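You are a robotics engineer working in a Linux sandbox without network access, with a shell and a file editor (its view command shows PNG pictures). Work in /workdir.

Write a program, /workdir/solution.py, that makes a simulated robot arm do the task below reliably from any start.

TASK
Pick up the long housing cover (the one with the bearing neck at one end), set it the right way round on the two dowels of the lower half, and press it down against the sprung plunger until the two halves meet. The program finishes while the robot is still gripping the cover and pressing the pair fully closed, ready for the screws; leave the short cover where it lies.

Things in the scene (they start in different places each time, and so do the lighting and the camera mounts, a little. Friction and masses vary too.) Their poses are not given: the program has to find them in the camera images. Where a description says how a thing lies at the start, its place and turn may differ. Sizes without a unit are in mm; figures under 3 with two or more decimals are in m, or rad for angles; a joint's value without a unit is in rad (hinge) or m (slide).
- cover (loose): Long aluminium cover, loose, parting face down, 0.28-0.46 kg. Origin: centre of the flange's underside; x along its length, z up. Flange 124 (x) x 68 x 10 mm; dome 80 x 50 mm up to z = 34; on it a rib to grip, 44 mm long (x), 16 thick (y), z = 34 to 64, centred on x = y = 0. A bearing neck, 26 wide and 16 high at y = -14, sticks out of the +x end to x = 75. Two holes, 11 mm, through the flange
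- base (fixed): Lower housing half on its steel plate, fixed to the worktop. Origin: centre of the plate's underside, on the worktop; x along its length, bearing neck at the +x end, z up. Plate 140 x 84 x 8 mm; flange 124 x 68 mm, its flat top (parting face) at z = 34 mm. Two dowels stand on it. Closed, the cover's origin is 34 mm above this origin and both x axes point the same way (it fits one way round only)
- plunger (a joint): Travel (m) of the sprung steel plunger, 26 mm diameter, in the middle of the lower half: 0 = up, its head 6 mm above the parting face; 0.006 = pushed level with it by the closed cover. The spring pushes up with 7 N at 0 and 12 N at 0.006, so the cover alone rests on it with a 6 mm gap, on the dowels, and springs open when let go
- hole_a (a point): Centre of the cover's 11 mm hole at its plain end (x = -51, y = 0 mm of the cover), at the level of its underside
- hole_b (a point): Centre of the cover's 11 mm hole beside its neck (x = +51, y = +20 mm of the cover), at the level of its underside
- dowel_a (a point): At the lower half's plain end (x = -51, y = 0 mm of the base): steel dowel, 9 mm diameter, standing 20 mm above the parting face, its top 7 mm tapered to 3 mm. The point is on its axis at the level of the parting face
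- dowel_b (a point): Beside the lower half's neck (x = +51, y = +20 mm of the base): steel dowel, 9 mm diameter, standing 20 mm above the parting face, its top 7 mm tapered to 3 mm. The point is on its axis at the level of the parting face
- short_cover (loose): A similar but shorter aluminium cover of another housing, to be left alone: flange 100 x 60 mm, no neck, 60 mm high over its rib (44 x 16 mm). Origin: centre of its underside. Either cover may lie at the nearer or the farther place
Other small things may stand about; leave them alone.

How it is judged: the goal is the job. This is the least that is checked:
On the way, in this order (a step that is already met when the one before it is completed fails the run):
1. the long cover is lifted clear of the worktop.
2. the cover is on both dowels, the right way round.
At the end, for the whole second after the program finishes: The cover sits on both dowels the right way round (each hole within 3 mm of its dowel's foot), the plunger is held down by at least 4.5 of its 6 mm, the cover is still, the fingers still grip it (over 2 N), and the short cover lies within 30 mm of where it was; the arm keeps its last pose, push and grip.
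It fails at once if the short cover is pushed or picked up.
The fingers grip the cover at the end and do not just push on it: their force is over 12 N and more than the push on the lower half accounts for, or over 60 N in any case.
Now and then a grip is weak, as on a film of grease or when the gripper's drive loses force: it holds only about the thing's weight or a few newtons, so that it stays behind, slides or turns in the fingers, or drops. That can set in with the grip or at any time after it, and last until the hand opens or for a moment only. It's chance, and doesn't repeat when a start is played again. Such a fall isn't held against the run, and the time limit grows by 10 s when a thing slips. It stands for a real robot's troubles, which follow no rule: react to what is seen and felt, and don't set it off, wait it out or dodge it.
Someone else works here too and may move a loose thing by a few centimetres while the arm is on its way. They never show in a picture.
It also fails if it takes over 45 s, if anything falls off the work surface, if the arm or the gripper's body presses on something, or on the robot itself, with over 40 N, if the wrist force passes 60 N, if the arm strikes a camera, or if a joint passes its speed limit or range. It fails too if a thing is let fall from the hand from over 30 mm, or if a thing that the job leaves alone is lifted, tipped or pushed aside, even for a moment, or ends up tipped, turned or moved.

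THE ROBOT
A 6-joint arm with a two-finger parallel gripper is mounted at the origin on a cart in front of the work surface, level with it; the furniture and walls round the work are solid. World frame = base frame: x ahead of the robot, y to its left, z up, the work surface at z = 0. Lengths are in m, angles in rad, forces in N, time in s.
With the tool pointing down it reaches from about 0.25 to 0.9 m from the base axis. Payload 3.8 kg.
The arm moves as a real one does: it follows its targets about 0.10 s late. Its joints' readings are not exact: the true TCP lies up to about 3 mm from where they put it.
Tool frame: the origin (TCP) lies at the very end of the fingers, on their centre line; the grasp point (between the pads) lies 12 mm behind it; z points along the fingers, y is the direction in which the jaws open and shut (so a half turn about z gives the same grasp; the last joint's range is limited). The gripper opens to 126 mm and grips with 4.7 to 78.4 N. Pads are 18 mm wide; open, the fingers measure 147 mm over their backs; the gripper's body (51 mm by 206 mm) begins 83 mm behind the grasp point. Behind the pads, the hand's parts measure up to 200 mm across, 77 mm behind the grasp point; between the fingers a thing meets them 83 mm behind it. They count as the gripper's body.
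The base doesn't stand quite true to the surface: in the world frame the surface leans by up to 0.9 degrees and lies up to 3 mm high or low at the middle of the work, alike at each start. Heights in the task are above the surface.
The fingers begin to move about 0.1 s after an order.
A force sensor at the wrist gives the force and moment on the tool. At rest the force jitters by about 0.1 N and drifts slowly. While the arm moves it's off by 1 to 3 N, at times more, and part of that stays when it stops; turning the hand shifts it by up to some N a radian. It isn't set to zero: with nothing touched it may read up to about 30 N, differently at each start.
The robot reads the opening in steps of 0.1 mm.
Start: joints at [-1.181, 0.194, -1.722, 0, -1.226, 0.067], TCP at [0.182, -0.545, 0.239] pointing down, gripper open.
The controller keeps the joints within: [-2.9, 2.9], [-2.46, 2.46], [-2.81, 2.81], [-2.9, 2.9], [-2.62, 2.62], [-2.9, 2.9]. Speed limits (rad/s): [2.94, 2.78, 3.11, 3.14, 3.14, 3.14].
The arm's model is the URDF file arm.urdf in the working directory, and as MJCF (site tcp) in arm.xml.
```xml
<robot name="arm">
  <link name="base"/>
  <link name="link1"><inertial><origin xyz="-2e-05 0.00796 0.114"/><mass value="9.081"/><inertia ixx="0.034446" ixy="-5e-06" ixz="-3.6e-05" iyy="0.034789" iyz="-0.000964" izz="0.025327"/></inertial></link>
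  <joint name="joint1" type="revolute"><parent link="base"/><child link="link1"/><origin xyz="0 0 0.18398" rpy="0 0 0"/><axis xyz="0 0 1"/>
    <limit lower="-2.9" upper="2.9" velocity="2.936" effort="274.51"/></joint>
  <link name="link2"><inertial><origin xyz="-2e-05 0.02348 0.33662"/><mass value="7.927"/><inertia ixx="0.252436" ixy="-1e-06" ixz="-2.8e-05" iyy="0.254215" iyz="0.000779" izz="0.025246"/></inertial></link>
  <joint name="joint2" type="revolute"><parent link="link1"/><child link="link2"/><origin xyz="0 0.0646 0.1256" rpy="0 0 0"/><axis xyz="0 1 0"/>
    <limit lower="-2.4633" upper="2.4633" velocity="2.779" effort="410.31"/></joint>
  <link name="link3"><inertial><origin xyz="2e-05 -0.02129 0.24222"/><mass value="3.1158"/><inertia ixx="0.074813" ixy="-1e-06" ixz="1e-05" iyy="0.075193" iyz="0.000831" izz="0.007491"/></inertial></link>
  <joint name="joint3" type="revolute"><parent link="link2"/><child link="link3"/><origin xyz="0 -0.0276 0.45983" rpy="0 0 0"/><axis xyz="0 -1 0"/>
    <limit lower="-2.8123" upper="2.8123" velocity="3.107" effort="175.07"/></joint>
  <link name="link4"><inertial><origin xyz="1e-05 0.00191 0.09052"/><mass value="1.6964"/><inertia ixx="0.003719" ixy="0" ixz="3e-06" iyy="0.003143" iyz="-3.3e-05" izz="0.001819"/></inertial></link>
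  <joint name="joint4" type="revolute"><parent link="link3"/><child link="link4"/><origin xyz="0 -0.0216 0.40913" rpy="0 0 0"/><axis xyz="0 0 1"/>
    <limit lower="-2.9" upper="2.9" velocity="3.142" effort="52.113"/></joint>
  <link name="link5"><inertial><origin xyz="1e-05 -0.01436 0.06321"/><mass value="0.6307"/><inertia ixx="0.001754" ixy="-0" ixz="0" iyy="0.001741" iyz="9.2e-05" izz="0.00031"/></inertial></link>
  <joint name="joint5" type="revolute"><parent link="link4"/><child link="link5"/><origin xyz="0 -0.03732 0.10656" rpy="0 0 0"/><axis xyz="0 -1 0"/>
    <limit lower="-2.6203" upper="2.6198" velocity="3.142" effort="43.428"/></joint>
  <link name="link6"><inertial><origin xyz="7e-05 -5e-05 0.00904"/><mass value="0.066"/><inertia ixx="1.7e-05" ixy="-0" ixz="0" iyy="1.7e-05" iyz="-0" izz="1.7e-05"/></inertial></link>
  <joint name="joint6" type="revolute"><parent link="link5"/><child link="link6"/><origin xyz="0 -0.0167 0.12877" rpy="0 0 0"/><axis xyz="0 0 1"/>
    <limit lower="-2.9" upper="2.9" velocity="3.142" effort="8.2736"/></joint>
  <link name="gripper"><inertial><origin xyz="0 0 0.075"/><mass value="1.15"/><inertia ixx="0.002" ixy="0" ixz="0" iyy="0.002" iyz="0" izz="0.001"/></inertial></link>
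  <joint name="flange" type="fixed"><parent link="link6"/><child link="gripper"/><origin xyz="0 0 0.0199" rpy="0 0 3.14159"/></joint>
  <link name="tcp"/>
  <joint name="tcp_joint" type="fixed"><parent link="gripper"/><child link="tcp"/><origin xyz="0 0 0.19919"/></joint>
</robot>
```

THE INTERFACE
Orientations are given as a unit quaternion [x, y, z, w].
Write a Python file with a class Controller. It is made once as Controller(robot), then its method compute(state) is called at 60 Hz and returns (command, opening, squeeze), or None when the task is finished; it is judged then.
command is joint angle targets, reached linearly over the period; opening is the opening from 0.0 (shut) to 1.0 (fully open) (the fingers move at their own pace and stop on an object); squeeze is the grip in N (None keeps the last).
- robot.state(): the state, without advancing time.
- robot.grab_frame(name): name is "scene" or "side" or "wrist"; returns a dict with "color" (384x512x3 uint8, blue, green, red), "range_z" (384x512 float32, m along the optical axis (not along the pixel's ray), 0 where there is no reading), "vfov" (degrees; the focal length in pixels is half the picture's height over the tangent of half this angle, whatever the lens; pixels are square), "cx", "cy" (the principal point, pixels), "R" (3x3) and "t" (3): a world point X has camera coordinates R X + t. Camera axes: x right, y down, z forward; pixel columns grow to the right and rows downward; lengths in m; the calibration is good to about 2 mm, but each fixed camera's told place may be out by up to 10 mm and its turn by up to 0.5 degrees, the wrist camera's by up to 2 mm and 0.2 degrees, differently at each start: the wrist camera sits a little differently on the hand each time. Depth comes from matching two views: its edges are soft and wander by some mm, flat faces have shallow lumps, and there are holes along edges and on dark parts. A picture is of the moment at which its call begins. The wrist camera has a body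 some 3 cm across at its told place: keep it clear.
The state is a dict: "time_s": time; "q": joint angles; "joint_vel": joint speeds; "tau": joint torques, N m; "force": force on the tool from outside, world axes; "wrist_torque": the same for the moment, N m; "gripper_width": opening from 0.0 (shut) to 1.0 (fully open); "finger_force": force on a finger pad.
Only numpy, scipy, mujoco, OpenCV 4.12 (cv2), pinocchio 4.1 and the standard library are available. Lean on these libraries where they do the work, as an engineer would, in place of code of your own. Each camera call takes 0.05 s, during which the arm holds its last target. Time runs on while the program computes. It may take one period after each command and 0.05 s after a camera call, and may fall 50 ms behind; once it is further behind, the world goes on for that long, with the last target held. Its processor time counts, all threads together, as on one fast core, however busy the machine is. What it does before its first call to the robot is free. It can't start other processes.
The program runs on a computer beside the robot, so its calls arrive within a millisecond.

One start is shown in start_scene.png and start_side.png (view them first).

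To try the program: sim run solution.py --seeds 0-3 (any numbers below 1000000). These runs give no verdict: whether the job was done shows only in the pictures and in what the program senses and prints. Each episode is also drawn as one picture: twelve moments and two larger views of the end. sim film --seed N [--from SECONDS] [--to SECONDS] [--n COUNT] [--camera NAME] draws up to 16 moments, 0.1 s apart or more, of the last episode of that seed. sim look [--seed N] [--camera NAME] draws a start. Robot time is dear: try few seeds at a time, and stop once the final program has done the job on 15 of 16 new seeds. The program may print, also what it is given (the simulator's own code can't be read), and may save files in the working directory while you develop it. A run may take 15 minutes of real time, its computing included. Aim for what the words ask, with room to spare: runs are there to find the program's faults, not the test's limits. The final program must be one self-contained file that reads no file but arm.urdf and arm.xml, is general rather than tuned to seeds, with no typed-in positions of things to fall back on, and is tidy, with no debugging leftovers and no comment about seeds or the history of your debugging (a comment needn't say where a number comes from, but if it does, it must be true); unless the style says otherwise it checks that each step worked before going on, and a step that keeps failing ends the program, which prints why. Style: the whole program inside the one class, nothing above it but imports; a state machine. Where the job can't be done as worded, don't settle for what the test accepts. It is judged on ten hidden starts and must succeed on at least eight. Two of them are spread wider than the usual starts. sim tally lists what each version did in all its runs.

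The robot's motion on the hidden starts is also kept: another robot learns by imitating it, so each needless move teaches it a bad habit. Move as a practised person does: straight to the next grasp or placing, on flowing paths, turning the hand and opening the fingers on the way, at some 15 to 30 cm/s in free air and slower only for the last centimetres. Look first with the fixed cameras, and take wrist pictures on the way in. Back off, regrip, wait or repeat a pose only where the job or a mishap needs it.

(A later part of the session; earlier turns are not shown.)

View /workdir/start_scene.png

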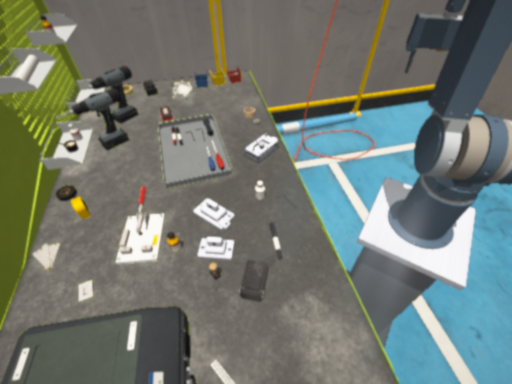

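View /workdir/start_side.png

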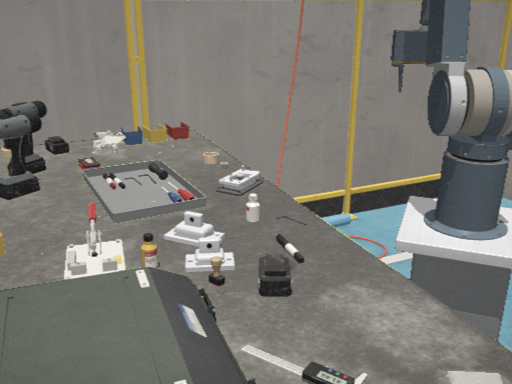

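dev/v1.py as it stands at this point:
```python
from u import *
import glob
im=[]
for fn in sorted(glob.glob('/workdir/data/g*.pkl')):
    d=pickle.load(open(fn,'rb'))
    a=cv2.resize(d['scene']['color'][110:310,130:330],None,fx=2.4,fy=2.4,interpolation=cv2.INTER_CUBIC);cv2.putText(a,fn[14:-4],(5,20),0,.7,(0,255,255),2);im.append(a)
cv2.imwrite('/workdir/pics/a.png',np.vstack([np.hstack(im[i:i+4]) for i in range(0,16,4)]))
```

```bash
cd /workdir/dev; cat > vision_part.py <<'E'
    # ------------------------------------------------------------------ vision

    def picture(self, camera):
        """Grab a frame and add its rays, world points, worktop plane and usable pixels."""
        frame = self.robot.grab_frame(camera)
        depth = frame["range_z"]
        rows, cols = depth.shape
        focal = rows / 2 / np.tan(np.radians(frame["vfov"]) / 2)
        lens = np.array([[focal, 0, frame["cx"]], [0, focal, frame["cy"]], [0, 0, 1]])
        pose = np.linalg.inv(self.rigid(frame["R"], frame["t"]))
        rays = np.ones((rows, cols, 3), np.float32)
        rays[..., 0] = (np.arange(cols) - frame["cx"]) / focal
        rays[..., 1] = (np.arange(rows)[:, None] - frame["cy"]) / focal
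        local = rays * depth[..., None]
        view = SimpleNamespace(depth=depth, lens=lens, pose=pose, rays=rays, valid=depth > 0,
                               points=cv2.transform(local, pose[:3]), hand=None, shade=None)
        if camera == "wrist":
            if self.mount is None:
                self.mount = np.linalg.inv(self.forward(self.sensed["q"])) @ pose
                self.wrist_lens = lens
            view.hand = pose @ np.linalg.inv(self.mount)
            _, across, along = cv2.split(cv2.transform(local, self.mount[:3]))
            own = view.valid & ((along < -0.04) | ((along < 0.002) & (np.abs(across) > 0.011)))
            view.valid &= cv2.dilate(own.astype(np.uint8), np.ones((9, 9), np.uint8)) == 0
        view.plane = self.worktop(view.points[::6, ::6][view.valid[::6, ::6]])
        view.height = cv2.transform(view.points, view.plane[None])
        if camera != "wrist":
            # Brightness scaled from 0 for the worktop to 1 for bare aluminium.
            grey = frame["color"].min(axis=2).astype(np.float32)
            near = view.valid & self.in_reach(view.points)
            dark = np.median(grey[near & (np.abs(view.height) < 0.005)])
            light = np.percentile(grey[near & (view.height > 0.005) & (view.height < 0.07)], 95)
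            view.shade = np.clip((grey - dark) / max(0.85 * (light - dark), 20.0), 0, 1).astype(np.float32)
        return view

    def in_reach(self, points):
        radius = np.hypot(points[..., 0], points[..., 1])
        return (radius > self.REACH[0]) & (radius < self.REACH[1])

    def worktop(self, points):
        """The worktop as (n, d): n.X + d is the height of X above it."""
        points = points[self.in_reach(points) & (np.abs(points[:, 2]) < 0.03)].astype(float)
        if len(points) < 200:
            return self.plane
        design = np.c_[points[:, :2], np.ones(len(points))]
        slope = np.array([0, 0, np.median(points[:, 2])])
        for band in (0.012, 0.006, 0.004, 0.003, 0.002):
            on = np.abs(design @ slope - points[:, 2]) < band
            slope = np.linalg.lstsq(design[on], points[on, 2], rcond=None)[0]
        return np.array([-slope[0], -slope[1], 1, -slope[2]]) / np.linalg.norm([*slope[:2], 1])

    def lying(self, plane, xy, yaw, lift=0.0):
        """The pose of a part that lies level with the worktop."""
        z = (lift - plane[3] - plane[:2] @ xy) / plane[2]
        turn = Rotation.from_rotvec([-plane[1], plane[0], 0]) * Rotation.from_rotvec([0, 0, yaw])
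        return self.rigid(turn.as_matrix(), [*xy, z])

    def make_templates(self, part):
        """Top views of a part at every search yaw, one channel per height level."""
        boxes, levels = self.SHAPES[part], np.array(self.LEVELS[part])
        axis = np.arange(-self.TEMPLATE_CELLS, self.TEMPLATE_CELLS + 1) * self.CELL
        u, v = np.meshgrid(axis, axis, indexing="ij")
        templates = []
        for yaw in self.SEARCH_YAWS:
            x, y = np.cos(yaw) * u + np.sin(yaw) * v, np.cos(yaw) * v - np.sin(yaw) * u
            top = np.zeros_like(x)
            for x0, x1, y0, y1, _, z1 in boxes:
                top = np.maximum(top, z1 * ((x >= x0) & (x <= x1) & (y >= y0) & (y <= y1)))
            layers = np.eye(len(levels))[np.abs(top[..., None] - levels).argmin(axis=2)]
            layers[..., 0] *= 0.4 * cv2.dilate((top > 0).astype(np.uint8), np.ones((5, 5), np.uint8))
            templates.append((layers / (top > 0).sum()).astype(np.float32))
        return templates

    def search(self, view, part, centre, radius, count, lift=0.0):
        """Rough poses of a part near centre, from matching top views against a height map."""
        half = int(radius / self.CELL) + self.TEMPLATE_CELLS
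        size, step = 2 * half + 1, 1 if view.hand is None else 2
        points, height = view.points[::step, ::step], view.height[::step, ::step]
        cells = np.rint((points[..., :2] - centre) / self.CELL).astype(int) + half
        use = view.valid[::step, ::step] & (height > -0.02) & np.all((cells >= 0) & (cells < size), axis=2)
        index = cells[use] @ (size, 1)
        top = np.full(size * size, -1.0, np.float32)
        np.maximum.at(top, index, np.maximum(height[use] - lift, 0))
        tolerance = np.array([0.006, 0.007, 0.009, 0.012])
        votes = np.clip(1 - np.abs(top[:, None] - self.LEVELS[part]) / tolerance, -1, 1)
        if view.shade is not None:
            shade = np.zeros(size * size, np.float32)
            np.maximum.at(shade, index, view.shade[use])
            votes += (2 * shade[:, None] - 1) * (-1, 1, 1, 1)
        votes = (votes * (top[:, None] >= 0)).reshape(size, size, -1).astype(np.float32)
        scores = np.array([cv2.matchTemplate(votes, t, cv2.TM_CCORR) for t in self.templates[part]])
        poses = []
        for _ in range(count):
            k, i, j = np.unravel_index(scores.argmax(), scores.shape)
            xy = centre + (np.array([i, j]) - half + self.TEMPLATE_CELLS) * self.CELL
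            poses.append(self.lying(view.plane, xy, self.SEARCH_YAWS[k], lift))
            scores[:, max(i - 10, 0):i + 11, max(j - 10, 0):j + 11] = -np.inf
        return poses

    def render(self, part, camera, rays):
        """Depth (inf if missed) and rough brightness of a part; camera is in the part's frame."""
        boxes = self.SHAPES[part]
        inverse = 1 / (cv2.transform(rays, camera[:3, :3]).reshape(-1, 3).T.copy() + np.float32(1e-9))
        enter, leave = np.float32(0), np.float32(np.inf)
        for axis in range(3):
            low, high = (boxes[:, 2 * axis:2 * axis + 2] - camera[axis, 3]).T.astype(np.float32)
            low, high = low[:, None] * inverse[axis], high[:, None] * inverse[axis]
            enter, leave = np.maximum(enter, np.minimum(low, high)), np.minimum(leave, np.maximum(low, high))
        enter[enter > leave] = np.inf
        depth = enter.min(axis=0)
        shade = np.where((high == depth).any(axis=0), 1, 0.5) * np.isfinite(depth)
        if part == "base":
            shade[enter[0] == depth] = 0  # the steel plate is dark
        return depth.reshape(rays.shape[:2]), shade.reshape(rays.shape[:2]).astype(np.float32)

    def fit(self, view, part, pose, tilt=False, rough=False):
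        """Refine a pose by comparing the rendered part with the picture, coarse to fine.

        Returns the pose, the share of the part in sight, the share of that which agrees
        with the picture, and how much better it explains the picture than a bare worktop.
        """
        result = SimpleNamespace(pose=pose, seen=0.0, agree=0.0, gain=-np.inf)
        to_camera = np.linalg.inv(view.pose)
        bounds = self.outline(part, 0.015)
        corners = self.apply(to_camera @ pose, bounds) @ view.lens.T
        pixels = corners[:, :2] / corners[:, 2:]
        low = np.maximum(pixels.min(axis=0), 0).astype(int)
        high = np.minimum(pixels.max(axis=0), view.depth.shape[::-1]).astype(int)
        if corners[:, 2].min() <= 0 or (high - low).min() < 24:
            return result
        window = np.s_[low[1]:high[1], low[0]:high[0]]
        valid = view.valid[window] & (view.height[window] > -0.02)
        if valid.sum() < 200:
            return result
        valid = valid.astype(np.float32)
        plane = (view.plane @ view.pose).astype(np.float32)
        bare = -plane[3] / (view.rays[window] @ plane[:3])
        relief = (view.depth[window] - bare) * valid
        free = [0, 1, 2, 3, 4, 5] if tilt else [0, 1, 2, 5]
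        if view.hand is None:
            passes, noise = [(1, 2.5, 4), (1, 1.5, 4)], 0.003
        else:
            passes, noise = [(4, 5.0, 12 if rough else 4), (2, 2.5, 3), (1, 1.4, 0 if rough else 2)], 0.001
        for step, blur, rounds in (p for p in passes if p[2]):
            def soften(image):
                return cv2.GaussianBlur(image, (0, 0), np.sqrt(max(blur ** 2 - 1.4 ** 2, 0.1)))[::step, ::step]
            support = soften(valid)
            usable = support > 0.75
            measured = soften(relief) / np.maximum(support, 0.1)
            rays, ground = view.rays[window][::step, ::step].copy(), bare[::step, ::step]
            floor = noise * step
            for _ in range(rounds):
                local = to_camera @ pose
                depth, shade = self.render(part, np.linalg.inv(local), rays)
                hit = np.isfinite(depth)
                model, cover, shade = (cv2.GaussianBlur(image, (0, 0), blur / step) for image in
                                       (np.where(hit, depth - ground, 0), hit.astype(np.float32), shade))
                use = usable & (cover > 0.02)
                if use.sum() < 30:
                    return result
                # Motion of each surface point for a unit of each pose parameter, and its image flow.
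                ray, z = rays[use], (ground + model)[use, None]
                arm = ray * z - local[:3, 3]
                axes = local[:3, :3].T
                motion = np.stack([np.broadcast_to(axes[k], arm.shape) if k < 3 else np.cross(axes[k - 3], arm)
                                   for k in free], axis=1)
                flow = (motion[..., :2] - ray[:, None, :2] * motion[..., 2:]) * (view.lens[0, 0] / step / z[..., None])

                def change(image):
                    down, right = (g[use, None] for g in np.gradient(image))
                    return -right * flow[..., 0] - down * flow[..., 1], np.hypot(down, right)[:, 0]
                jacobian, steepness = change(model)
                jacobian += cover[use, None] * (motion[..., 2] + change(ground)[0])
                sigma = np.hypot(floor, 1.2 * steepness)  # depth edges wander by about a pixel
                error = (measured - model)[use] / sigma
                unexplained = measured[use] / floor
                jacobian /= sigma[:, None]
                agree = np.mean(np.abs(error) < 2.5)
                if view.shade is not None:
                    bright = soften(view.shade[window])[use]
                    jacobian = np.r_[jacobian, change(shade)[0] / 0.15]
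                    error = np.r_[error, (bright - shade[use]) / 0.15]
                    unexplained = np.r_[unexplained, bright / 0.15]
                weighted = jacobian / (1 + (error[:, None] / 2) ** 2)
                normal = np.einsum("ni,nj->ij", weighted, jacobian)
                update = np.zeros(6)
                update[free] = np.linalg.solve(normal + np.diag([1e4] * 3 + [1e2] * (len(free) - 3)),
                                               np.einsum("ni,n->i", weighted, error))
                pose = pose @ self.rigid(Rotation.from_rotvec(update[3:]).as_matrix(), update[:3])
        whole = np.prod(pixels.max(axis=0) - pixels.min(axis=0))
        seen = (usable & hit).sum() / max(hit.sum(), 1) * min(1.0, 1.2 * np.prod(high - low) / whole)
        gain = np.sum(np.minimum(unexplained ** 2, 9) - np.minimum(error ** 2, 9)) * (step * z.mean() / view.lens[0, 0]) ** 2
        return SimpleNamespace(pose=pose, seen=seen, agree=agree, gain=gain)

    def fit_either_way(self, view, part, pose, **options):
        """Fit a part both ways round and keep the better."""
        first = self.fit(view, part, pose, **options)
        second = self.fit(view, part, first.pose @ self.HALF_TURN, **options)
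        return max(first, second, key=lambda found: found.gain)

    def outline(self, part, margin=0.0):
        """The corners of a part's bounding box."""
        boxes = self.SHAPES[part]
        low, high = boxes[:, 0::2].min(axis=0), boxes[:, 1::2].max(axis=0)
        return np.array([[x, y, z] for x in (low[0] - margin, high[0] + margin)
                         for y in (low[1] - margin, high[1] + margin) for z in (low[2], high[2])])

    @staticmethod
    def rigid(rotation, position):
        pose = np.eye(4)
        pose[:3, :3], pose[:3, 3] = rotation, position
        return pose

    @staticmethod
    def apply(pose, points):
        return points @ pose[:3, :3].T + pose[:3, 3]
E
cat > head0.py <<'E'
from types import SimpleNamespace
import cv2, mujoco, numpy as np
from scipy.spatial.transform import Rotation
class Controller:
    SHAPES = {
        "cover": 0.001 * np.array([
            (-62, 62, -34, 34, 0, 10), (-40, 40, -25, 25, 10, 31), (-38, 38, -23, 23, 31, 34),
            (-22, 22, -8, 8, 34, 64), (40, 75, -27, -1, 0, 16)]),
        "short": 0.001 * np.array([
            (-50, 50, -30, 30, 0, 10), (-30, 30, -21, 21, 10, 30), (-22, 22, -8, 8, 30, 60)]),
        "base": 0.001 * np.array([
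            (-70, 70, -42, 42, 0, 8), (-32, 32, -22, 22, 8, 15), (-62, -32, -34, 34, 8, 34),
            (32, 62, -34, 34, 8, 34), (-32, 32, -34, -22, 8, 34), (-32, 32, 22, 34, 8, 34),
            (62, 75, -27, -1, 18, 34), (-55, -47, -4, 4, 34, 51), (47, 55, 16, 24, 34, 51),
            (-12.5, 12.5, -7, 7, 15, 40), (-7, 7, -12.5, 12.5, 15, 40)]),
    }
    LEVELS = {"cover": (0, 0.011, 0.034, 0.062), "base": (0, 0.012, 0.034, 0.040)}
    CELL, TEMPLATE_CELLS = 0.005, 18
    SEARCH_YAWS = np.radians(np.arange(0, 360, 15))
    REACH = (0.25, 0.9)
    HALF_TURN = np.diag([-1.0, -1, 1, 1])
    def __init__(self, robot):
        cv2.setNumThreads(1)
        self.robot=robot; self.mount=None; self.plane=np.array([0,0,1.,0])
        self.templates={p:self.make_templates(p) for p in self.LEVELS}
        self.m=mujoco.MjModel.from_xml_path('/workdir/arm.xml'); self.d=mujoco.MjData(self.m)
    def forward(s,q):
        s.d.qpos[:]=q; mujoco.mj_kinematics(s.m,s.d); return s.rigid(s.d.site_xmat[0].reshape(3,3),s.d.site_xpos[0])
E
cat head0.py vision_part.py > vis.py
cat > t1.py <<'E'
import glob,pickle,time,numpy as np,cv2
from vis import Controller
np.set_printoptions(precision=1,suppress=True,linewidth=200)
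class Rb:
    def grab_frame(s,n): return s.d[n]
r=Rb();c=Controller(r)
def fm(f): 
    P=f.pose;return '(%6.1f %6.1f %5.1f %6.1f) s%.2f a%.2f g%.1f'%(*P[:3,3]*1e3,np.degrees(np.arctan2(P[1,0],P[0,0])),f.seen,f.agree,f.gain*1e3)
def draw(im,v,part,P,col,sc=1,off=(0,0)):
    for x0,x1,y0,y1,z0,z1 in c.SHAPES[part]:
        p=c.apply(np.linalg.inv(v.pose)@P,np.array([[x0,y0,z1],[x1,y0,z1],[x1,y1,z1],[x0,y1,z1]]))@v.lens.T
        p=((p[:,:2]/p[:,2:]-off+.5)*sc-.5)
        cv2.polylines(im,[(p*16).astype(np.int32)],True,col,1,cv2.LINE_AA,4)
if __name__=='__main__':
  ims=[]
  for fn in sorted(glob.glob('/workdir/data/g*.pkl')):
    r.d=pickle.load(open(fn,'rb'));t=time.process_time();v=c.picture('scene');t1=time.process_time();print(fn)
    im=cv2.resize(r.d['scene']['color'][110:310,130:330],None,fx=2.4,fy=2.4,interpolation=cv2.INTER_CUBIC)
    for part in('base','cover'):
        t2=time.process_time();ps=c.search(v,part,np.array([.45,.2]),.5,3);t3=time.process_time();al=[]
        for p in ps:
            a=c.fit(v,part,p);b=c.fit(v,part,a.pose@c.HALF_TURN);s=c.fit(v,'short',a.pose);al+=[a,b]
            print('  ',part,fm(a),'|',fm(b),'| short a%.2f g%.1f'%(s.agree,s.gain*1e3))
        draw(im,v,part,max(al,key=lambda f:f.gain).pose,(0,0,255) if part=='base' else (0,200,0),2.4,(130,110))
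    ims.append(im)
  print(t1-t,t3-t2,time.process_time()-t3)
  cv2.imwrite('/workdir/pics/a.png',np.vstack([np.hstack(ims[i:i+4]) for i in range(0,16,4)]))
E
python t1.py
```

View /workdir/pics/a.png

```text
/workdir/data/g0.pkl
   base ( 467.2  113.7  -7.5  -75.0) s0.98 a1.00 g137.1 | ( 468.1  110.7  -7.3  104.7) s0.99 a0.97 g127.7 | short a0.68 g76.8
   base ( 731.5  539.4  -6.4  -56.6) s0.99 a0.58 g102.8 | ( 730.1  537.3  -8.2  122.0) s0.99 a0.56 g102.7 | short a0.53 g68.7
   base ( 542.6  386.3 -15.2 -170.2) s0.99 a0.71 g65.6 | ( 536.8  386.2 -14.1    9.6) s0.99 a0.70 g57.1 | short a0.94 g89.9
   cover ( 545.1  385.5  -3.1 -168.1) s0.99 a1.00 g128.1 | ( 542.6  385.0  -3.4   12.2) s0.99 a0.95 g117.4 | short a0.95 g90.0
   cover ( 701.8  525.0   1.9  -56.9) s0.99 a0.71 g104.1 | ( 705.7  520.8   0.8  120.4) s0.99 a0.69 g99.5 | short a0.68 g73.3
   cover ( 408.6  286.1 -12.6   14.9) s0.99 a0.96 g58.8 | ( 410.5  286.5 -12.7 -164.6) s0.99 a0.96 g58.1 | short a1.00 g95.1
/workdir/data/g065550.pkl
   base ( 570.4  100.9   3.0  -96.5) s0.96 a1.00 g132.1 | ( 570.3   97.9   3.4   83.3) s0.96 a0.96 g122.0 | short a0.60 g54.2
   base ( 734.7  539.0  -1.2  -54.7) s0.99 a0.59 g98.7 | ( 734.5  538.1  -2.8  124.8) s0.99 a0.58 g98.0 | short a0.50 g62.5
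   base ( 532.2  253.9  -7.2   25.7) s0.99 a0.70 g66.1 | ( 539.9  255.9  -6.7 -156.4) s0.99 a0.70 g62.2 | short a0.91 g85.6
   cover ( 533.2  254.8   3.2   24.9) s0.97 a1.00 g128.0 | ( 536.4  255.8   2.9 -154.0) s0.97 a0.95 g113.0 | short a0.91 g85.4
   cover ( 667.0  338.2  -2.2  -27.4) s0.97 a1.00 g61.9 | ( 669.1  336.8  -3.1  152.7) s0.97 a0.99 g60.9 | short a1.00 g79.9
   cover ( 707.9  557.8   2.5 -146.6) s0.99 a0.77 g88.6 | ( 704.8  554.3   4.2   31.1) s0.99 a0.77 g88.1 | short a0.68 g71.7
/workdir/data/g093231.pkl
   base ( 585.0   34.2   6.5 -103.3) s0.98 a0.98 g144.0 | ( 584.4   30.9   6.5   76.3) s0.99 a0.94 g133.7 | short a0.61 g57.2
   base ( 721.5  538.8   3.5  -58.1) s0.99 a0.58 g101.8 | ( 721.4  538.1   1.7  122.7) s0.99 a0.58 g101.2 | short a0.50 g66.1
   base ( 583.1  239.0  -2.0  -18.1) s0.99 a0.70 g69.9 | ( 587.4  236.7  -3.6  162.8) s0.99 a0.71 g73.4 | short a0.95 g92.3
   cover ( 592.3  232.3   7.7  162.8) s0.99 a1.00 g123.8 | ( 589.0  233.5   8.1  -16.9) s0.99 a0.99 g116.2 | short a0.95 g92.1
   cover ( 433.8  305.6  -0.1  164.6) s0.99 a0.99 g67.0 | ( 431.1  306.4   0.4  -15.8) s0.99 a0.97 g65.5 | short a1.00 g92.4
   cover ( 696.8  560.6   6.3 -148.3) s1.00 a0.75 g86.4 | ( 693.3  556.4   8.8   28.9) s1.00 a0.75 g89.8 | short a0.65 g72.0
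/workdir/data/g1.pkl
   base ( 559.6   43.9  -7.0 -103.6) s0.99 a1.00 g143.6 | ( 558.6   39.9  -6.7   76.3) s0.99 a0.98 g135.5 | short a0.59 g59.5
   base ( 705.6  531.6  -6.6  -49.4) s0.99 a0.65 g101.1 | ( 711.4  533.2  -9.0  134.7) s0.99 a0.62 g107.7 | short a0.52 g69.2
   base ( 511.2  220.3 -14.3   43.1) s1.00 a0.67 g70.8 | ( 516.8  224.3 -13.9 -138.5) s1.00 a0.67 g65.6 | short a0.95 g100.6
   cover ( 510.7  218.1  -5.2   38.4) s1.00 a1.00 g139.3 | ( 513.0  219.4  -5.5 -142.5) s1.00 a0.96 g125.4 | short a0.94 g100.7
   cover ( 452.2  340.9 -12.0  154.5) s1.00 a0.97 g58.6 | ( 449.2  342.5 -11.9  -25.8) s1.00 a0.99 g59.1 | short a1.00 g87.9
   cover ( 691.0  534.2   2.4  -54.9) s0.99 a0.70 g103.7 | ( 694.4  529.7   1.1  122.5) s0.99 a0.68 g96.7 | short a0.69 g74.0
/workdir/data/g193149.pkl
   base ( 510.3   76.5   7.8  -80.8) s0.98 a0.97 g136.1 | ( 510.9   72.6   8.5   99.3) s0.99 a0.95 g130.4 | short a0.69 g76.5
   base ( 445.4  313.4  -3.7   76.6) s0.99 a0.71 g82.2 | ( 446.0  319.6  -1.9 -102.5) s0.99 a0.70 g73.4 | short a0.92 g94.3
   base ( 717.5  522.6   4.8  -59.9) s0.99 a0.64 g104.8 | ( 722.6  524.2   2.0  128.4) s0.99 a0.62 g108.5 | short a0.53 g68.6
   cover ( 446.3  309.1   7.7   73.6) s0.98 a1.00 g136.8 | ( 447.2  311.4   7.0 -106.5) s0.99 a0.93 g121.3 | short a0.93 g95.5
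   cover ( 589.9  336.0   3.7  -10.3) s0.99 a0.99 g72.0 | ( 592.2  335.4   3.3  170.0) s0.99 a0.97 g71.2 | short a1.00 g93.7
   cover ( 703.8  522.0  12.7  -57.2) s1.00 a0.70 g103.3 | ( 707.6  517.9  11.6  120.2) s1.00 a0.68 g98.1 | short a0.68 g73.7
/workdir/data/g2.pkl
   base ( 712.6  520.6  -4.9  -45.5) s0.99 a0.68 g101.8 | ( 718.4  523.8  -6.6  134.8) s0.99 a0.63 g105.2 | short a0.51 g60.8
   base ( 574.2   13.3  -0.6  -87.0) s0.94 a0.99 g121.9 | ( 574.3    9.7  -0.2   92.7) s0.94 a0.98 g116.3 | short a0.73 g73.4
   base ( 527.2  180.7 -10.0 -159.4) s0.98 a0.65 g70.2 | ( 519.2  179.3  -9.4   21.7) s0.98 a0.67 g67.9 | short a0.90 g93.1
   cover ( 528.6  179.3   1.2 -156.3) s0.97 a0.95 g132.8 | ( 525.3  178.2   0.8   23.1) s0.97 a0.92 g123.4 | short a0.90 g93.3
   cover ( 436.5  319.0  -7.9 -165.1) s0.97 a0.93 g57.3 | ( 434.0  318.7  -7.4   14.6) s0.97 a0.92 g57.9 | short a1.00 g93.3
   cover ( 704.6  560.8   0.6 -146.5) s0.99 a0.78 g89.0 | ( 701.3  558.0   2.6   33.3) s0.99 a0.78 g91.7 | short a0.64 g72.6
/workdir/data/g221260.pkl
   base ( 720.5  540.7  -3.9  -53.5) s0.99 a0.58 g99.7 | ( 722.8  539.7  -5.2  129.1) s0.99 a0.58 g100.1 | short a0.55 g65.8
   base ( 615.4  -14.0  -3.2  -99.2) s0.97 a0.99 g127.8 | ( 614.9  -17.6  -3.0   80.7) s0.97 a0.97 g119.3 | short a0.66 g56.2
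   base ( 614.0  231.8  -7.6 -169.0) s0.99 a0.69 g60.1 | ( 608.2  233.3  -8.8   15.6) s0.99 a0.71 g58.9 | short a0.94 g88.6
   cover ( 610.4  234.3  -0.4   21.3) s0.98 a1.00 g132.0 | ( 613.3  234.6  -0.9 -159.4) s0.99 a0.97 g118.4 | short a0.93 g88.8
   cover ( 437.6  276.4  -6.7  -24.5) s0.97 a0.98 g59.4 | ( 438.6  275.9  -7.9  156.8) s0.97 a0.96 g58.0 | short a1.00 g85.2
   cover ( 693.2  560.0   0.7 -145.3) s0.99 a0.76 g88.3 | ( 691.1  556.5   2.6   31.1) s0.99 a0.76 g87.7 | short a0.65 g69.6
/workdir/data/g234877.pkl
   base ( 559.0   21.5  -0.6 -105.9) s0.98 a1.00 g147.5 | ( 557.8   18.2  -0.4   73.9) s0.98 a0.99 g139.6 | short a0.68 g68.2
   base ( 702.8  520.4  -6.0  -46.5) s1.00 a0.66 g100.3 | ( 710.3  522.0  -7.5  138.1) s1.00 a0.64 g108.5 | short a0.60 g70.4
   base ( 500.2  406.4 -11.9 -159.6) s0.99 a0.64 g63.2 | ( 491.7  404.0 -11.9   22.9) s0.99 a0.70 g69.9 | short a0.92 g95.1
   cover ( 494.4  402.4   0.1   24.4) s0.99 a1.00 g130.6 | ( 497.3  403.4  -0.6 -156.0) s0.99 a0.98 g118.4 | short a0.92 g95.4
   cover ( 690.4  521.7   4.4  -55.0) s1.00 a0.70 g104.9 | ( 693.8  517.4   3.2  122.4) s1.00 a0.69 g98.8 | short a0.69 g75.1
   cover ( 660.9  302.7  -6.4  167.6) s0.98 a1.00 g57.9 | ( 658.0  303.4  -5.8  -12.9) s0.98 a1.00 g58.1 | short a1.00 g79.2
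/workdir/data/g3.pkl
   base ( 509.8   50.9   3.4 -106.6) s0.98 a0.98 g140.7 | ( 509.4   48.0   3.7   74.1) s0.98 a0.96 g132.1 | short a0.62 g65.3
   base ( 715.2  532.8   5.1  -59.8) s0.99 a0.58 g106.7 | ( 714.7  530.6   4.5  119.8) s0.99 a0.56 g107.0 | short a0.49 g70.0
   base ( 519.7  371.2  -2.4 -150.3) s1.00 a0.63 g80.8 | ( 512.8  367.2  -1.4   29.7) s1.00 a0.68 g75.2 | short a0.94 g101.7
   cover ( 522.6  370.7   8.2 -147.9) s0.99 a1.00 g143.0 | ( 519.9  369.4   7.9   32.2) s0.99 a0.95 g130.3 | short a0.94 g101.4
   cover ( 429.1  265.5   0.6  -32.3) s0.98 a1.00 g66.8 | ( 431.4  264.2  -0.1  147.1) s0.98 a0.99 g67.0 | short a1.00 g89.1
   cover ( 686.3  521.1  12.5  -56.1) s1.00 a0.69 g104.8 | ( 690.2  517.0  11.2  120.7) s1.00 a0.68 g98.5 | short a0.72 g74.7
/workdir/data/g330883.pkl
   base ( 412.8  188.3  -1.2 -102.5) s0.99 a1.00 g155.1 | ( 412.2  185.4  -1.3   77.7) s0.99 a0.97 g142.0 | short a0.66 g76.1
   base ( 711.4  516.2  -4.2  -46.8) s1.00 a0.66 g102.5 | ( 717.0  519.0  -5.8  134.6) s1.00 a0.62 g106.2 | short a0.50 g62.1
   base ( 557.4  216.3  -9.4   66.2) s0.98 a0.72 g65.8 | ( 560.7  224.5  -9.6 -115.0) s0.98 a0.74 g68.3 | short a0.93 g87.2
   cover ( 560.8  220.5   0.5 -116.4) s0.96 a1.00 g127.1 | ( 559.2  217.3   0.4   63.1) s0.96 a0.96 g115.7 | short a0.93 g87.0
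   cover ( 467.1  329.5  -7.5  170.3) s0.99 a0.99 g65.2 | ( 464.6  330.0  -7.3   -9.8) s0.99 a0.96 g61.8 | short a1.00 g90.5
   cover ( 704.1  555.0   2.1 -147.1) s1.00 a0.77 g87.8 | ( 700.9  552.2   3.5   32.4) s1.00 a0.77 g91.1 | short a0.64 g71.7
/workdir/data/g362011.pkl
   base ( 701.5  524.8   3.4  -45.7) s0.99 a0.65 g98.3 | ( 707.0  527.7   1.8  134.7) s0.99 a0.61 g102.5 | short a0.58 g65.2
   base ( 550.7   89.3   4.3  -81.0) s0.96 a0.97 g124.2 | ( 551.5   86.4   4.3   98.7) s0.97 a0.95 g117.3 | short a0.72 g73.2
   base ( 450.2  428.3  -2.7 -113.6) s0.99 a0.66 g51.0 | ( 447.1  422.8  -5.1   68.2) s0.99 a0.67 g61.2 | short a0.94 g88.8
   cover ( 447.3  420.0   6.6   66.3) s0.99 a1.00 g129.5 | ( 448.4  422.1   6.5 -113.8) s0.99 a0.97 g116.8 | short a0.95 g89.5
   cover ( 628.0  282.8   2.0  -23.9) s0.96 a0.98 g58.0 | ( 629.9  281.8   1.4  157.3) s0.97 a0.96 g57.1 | short a1.00 g79.9
   cover ( 690.0  558.9  12.1   29.2) s0.99 a0.75 g89.2 | ( 695.1  560.6  11.3 -151.4) s0.99 a0.76 g89.1 | short a0.69 g72.8
/workdir/data/g370513.pkl
   base ( 619.2   -0.0   5.4 -100.7) s0.98 a1.00 g150.9 | ( 618.6   -3.8   5.8   79.9) s0.98 a0.99 g144.6 | short a0.69 g69.4
   base ( 727.0  540.3   5.6  -55.5) s0.99 a0.58 g106.6 | ( 728.2  537.7   4.2  126.1) s0.99 a0.57 g105.2 | short a0.48 g65.8
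   base ( 636.2  291.8  -0.6  -88.4) s0.98 a0.71 g71.5 | ( 636.1  287.0  -1.4   89.8) s0.99 a0.70 g69.5 | short a0.95 g97.0
   cover ( 637.5  286.9   7.1  -98.4) s0.98 a1.00 g136.4 | ( 637.0  283.7   6.9   81.7) s0.97 a0.97 g126.0 | short a0.96 g97.7
   cover ( 455.2  247.1  -1.1  155.0) s0.98 a0.97 g61.9 | ( 451.3  249.2  -1.2  -24.7) s0.98 a0.98 g60.7 | short a1.00 g87.8
   cover ( 695.0  528.9  11.2  -56.3) s0.99 a0.72 g104.8 | ( 698.4  524.2  10.0  120.1) s0.99 a0.70 g99.9 | short a0.71 g76.4
/workdir/data/g545652.pkl
   base ( 708.6  531.6  -0.6  -46.5) s1.00 a0.66 g104.9 | ( 715.1  532.9  -2.4  133.8) s0.99 a0.62 g109.9 | short a0.54 g70.3
   base ( 638.3  -29.8  -0.2  -78.6) s0.96 a1.00 g128.0 | ( 639.2  -33.8   0.2  101.3) s0.96 a0.97 g120.5 | short a0.75 g76.9
   base ( 507.6  249.2 -10.1  141.6) s0.99 a0.69 g59.3 | ( 501.4  254.3  -9.7  -38.4) s1.00 a0.72 g61.3 | short a0.98 g86.9
   cover ( 505.6  248.5   0.8  -38.7) s1.00 a1.00 g117.6 | ( 507.6  246.7   0.2  141.0) s1.00 a0.99 g109.7 | short a0.98 g86.9
   cover ( 630.2  330.8  -2.7  -21.9) s0.98 a1.00 g62.7 | ( 632.7  329.6  -3.4  158.4) s0.98 a0.99 g62.1 | short a1.00 g86.7
   cover ( 699.1  567.9   4.6 -147.7) s1.00 a0.77 g93.7 | ( 696.0  564.6   6.3   31.5) s1.00 a0.76 g92.2 | short a0.67 g76.1
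/workdir/data/g623979.pkl
   base ( 726.0  536.9   3.0  -53.2) s0.99 a0.60 g107.7 | ( 726.7  535.5   1.6  127.8) s0.99 a0.59 g104.8 | short a0.50 g66.0
   base ( 620.5   -4.4   4.6  -97.4) s0.95 a0.99 g137.4 | ( 620.1   -7.6   4.7   83.0) s0.95 a0.96 g128.1 | short a0.62 g52.4
   base ( 594.9  266.3  -6.5  155.2) s0.99 a0.71 g73.6 | ( 589.8  269.4  -5.3  -25.3) s0.99 a0.72 g72.0 | short a0.94 g88.3
   cover ( 598.6  261.4   5.0  155.0) s0.99 a1.00 g123.3 | ( 596.1  262.8   5.4  -24.8) s0.99 a0.98 g117.1 | short a0.94 g87.6
   cover ( 691.6  522.1   8.2  -54.8) s0.99 a0.73 g108.0 | ( 694.9  518.5   7.3  122.0) s0.99 a0.71 g100.3 | short a0.74 g76.7
   cover ( 417.4  297.9  -5.8  179.8) s0.98 a0.98 g60.4 | ( 415.2  298.0  -5.5    0.7) s0.98 a0.95 g59.6 | short a1.00 g90.9
/workdir/data/g858690.pkl
   base ( 543.4  155.4   9.1  -95.0) s0.97 a1.00 g144.4 | ( 543.4  152.8   9.0   84.8) s0.97 a0.98 g135.8 | short a0.65 g70.0
   base ( 711.4  526.4   4.9  -46.3) s0.99 a0.71 g103.5 | ( 717.1  528.7   3.1  135.6) s0.99 a0.65 g106.3 | short a0.62 g67.6
   base ( 447.3  328.0  -3.1  106.2) s0.99 a0.74 g85.3 | ( 445.4  333.0  -1.7  -73.7) s0.99 a0.72 g75.7 | short a0.95 g93.0
   cover ( 449.7  323.9   9.2  106.2) s0.99 a1.00 g130.7 | ( 449.0  326.8   8.7  -73.7) s0.99 a0.95 g119.8 | short a0.96 g93.5
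   cover ( 703.7  564.9  10.7 -145.1) s0.99 a0.76 g89.0 | ( 701.6  561.6  11.9   31.7) s0.99 a0.76 g87.0 | short a0.67 g72.4
   cover ( 662.6  296.9   4.1 -174.9) s0.98 a0.92 g70.7 | ( 659.5  296.1   3.9    6.1) s0.98 a0.85 g69.8 | short a0.92 g92.3
/workdir/data/g998899.pkl
   base ( 608.9  -29.2  -8.3 -104.6) s0.98 a0.98 g134.5 | ( 608.3  -33.1  -7.8   75.8) s0.98 a0.95 g126.0 | short a0.66 g62.4
   base ( 725.0  532.6  -5.0  -52.7) s0.99 a0.58 g95.9 | ( 725.2  531.3  -7.1  130.6) s0.99 a0.56 g95.2 | short a0.52 g64.3
   base ( 372.7  351.7 -16.5  -87.3) s0.99 a0.66 g59.7 | ( 374.1  345.3 -19.5   92.5) s0.99 a0.70 g68.9 | short a0.93 g85.6
   cover ( 376.2  341.9  -6.0   92.3) s0.99 a1.00 g125.9 | ( 376.2  344.7  -6.2  -87.4) s0.99 a0.96 g114.0 | short a0.94 g86.6
   cover ( 605.1  284.9 -11.3 -171.1) s0.97 a0.99 g61.6 | ( 602.7  284.5 -10.8    7.5) s0.97 a0.98 g59.2 | short a1.00 g89.5
   cover ( 697.5  553.3  -1.7 -146.1) s0.99 a0.76 g88.2 | ( 695.0  549.1   0.1   29.6) s0.99 a0.75 g86.3 | short a0.63 g66.9
0.011438373000000723 0.18247479899999952 0.08016075499999964
```

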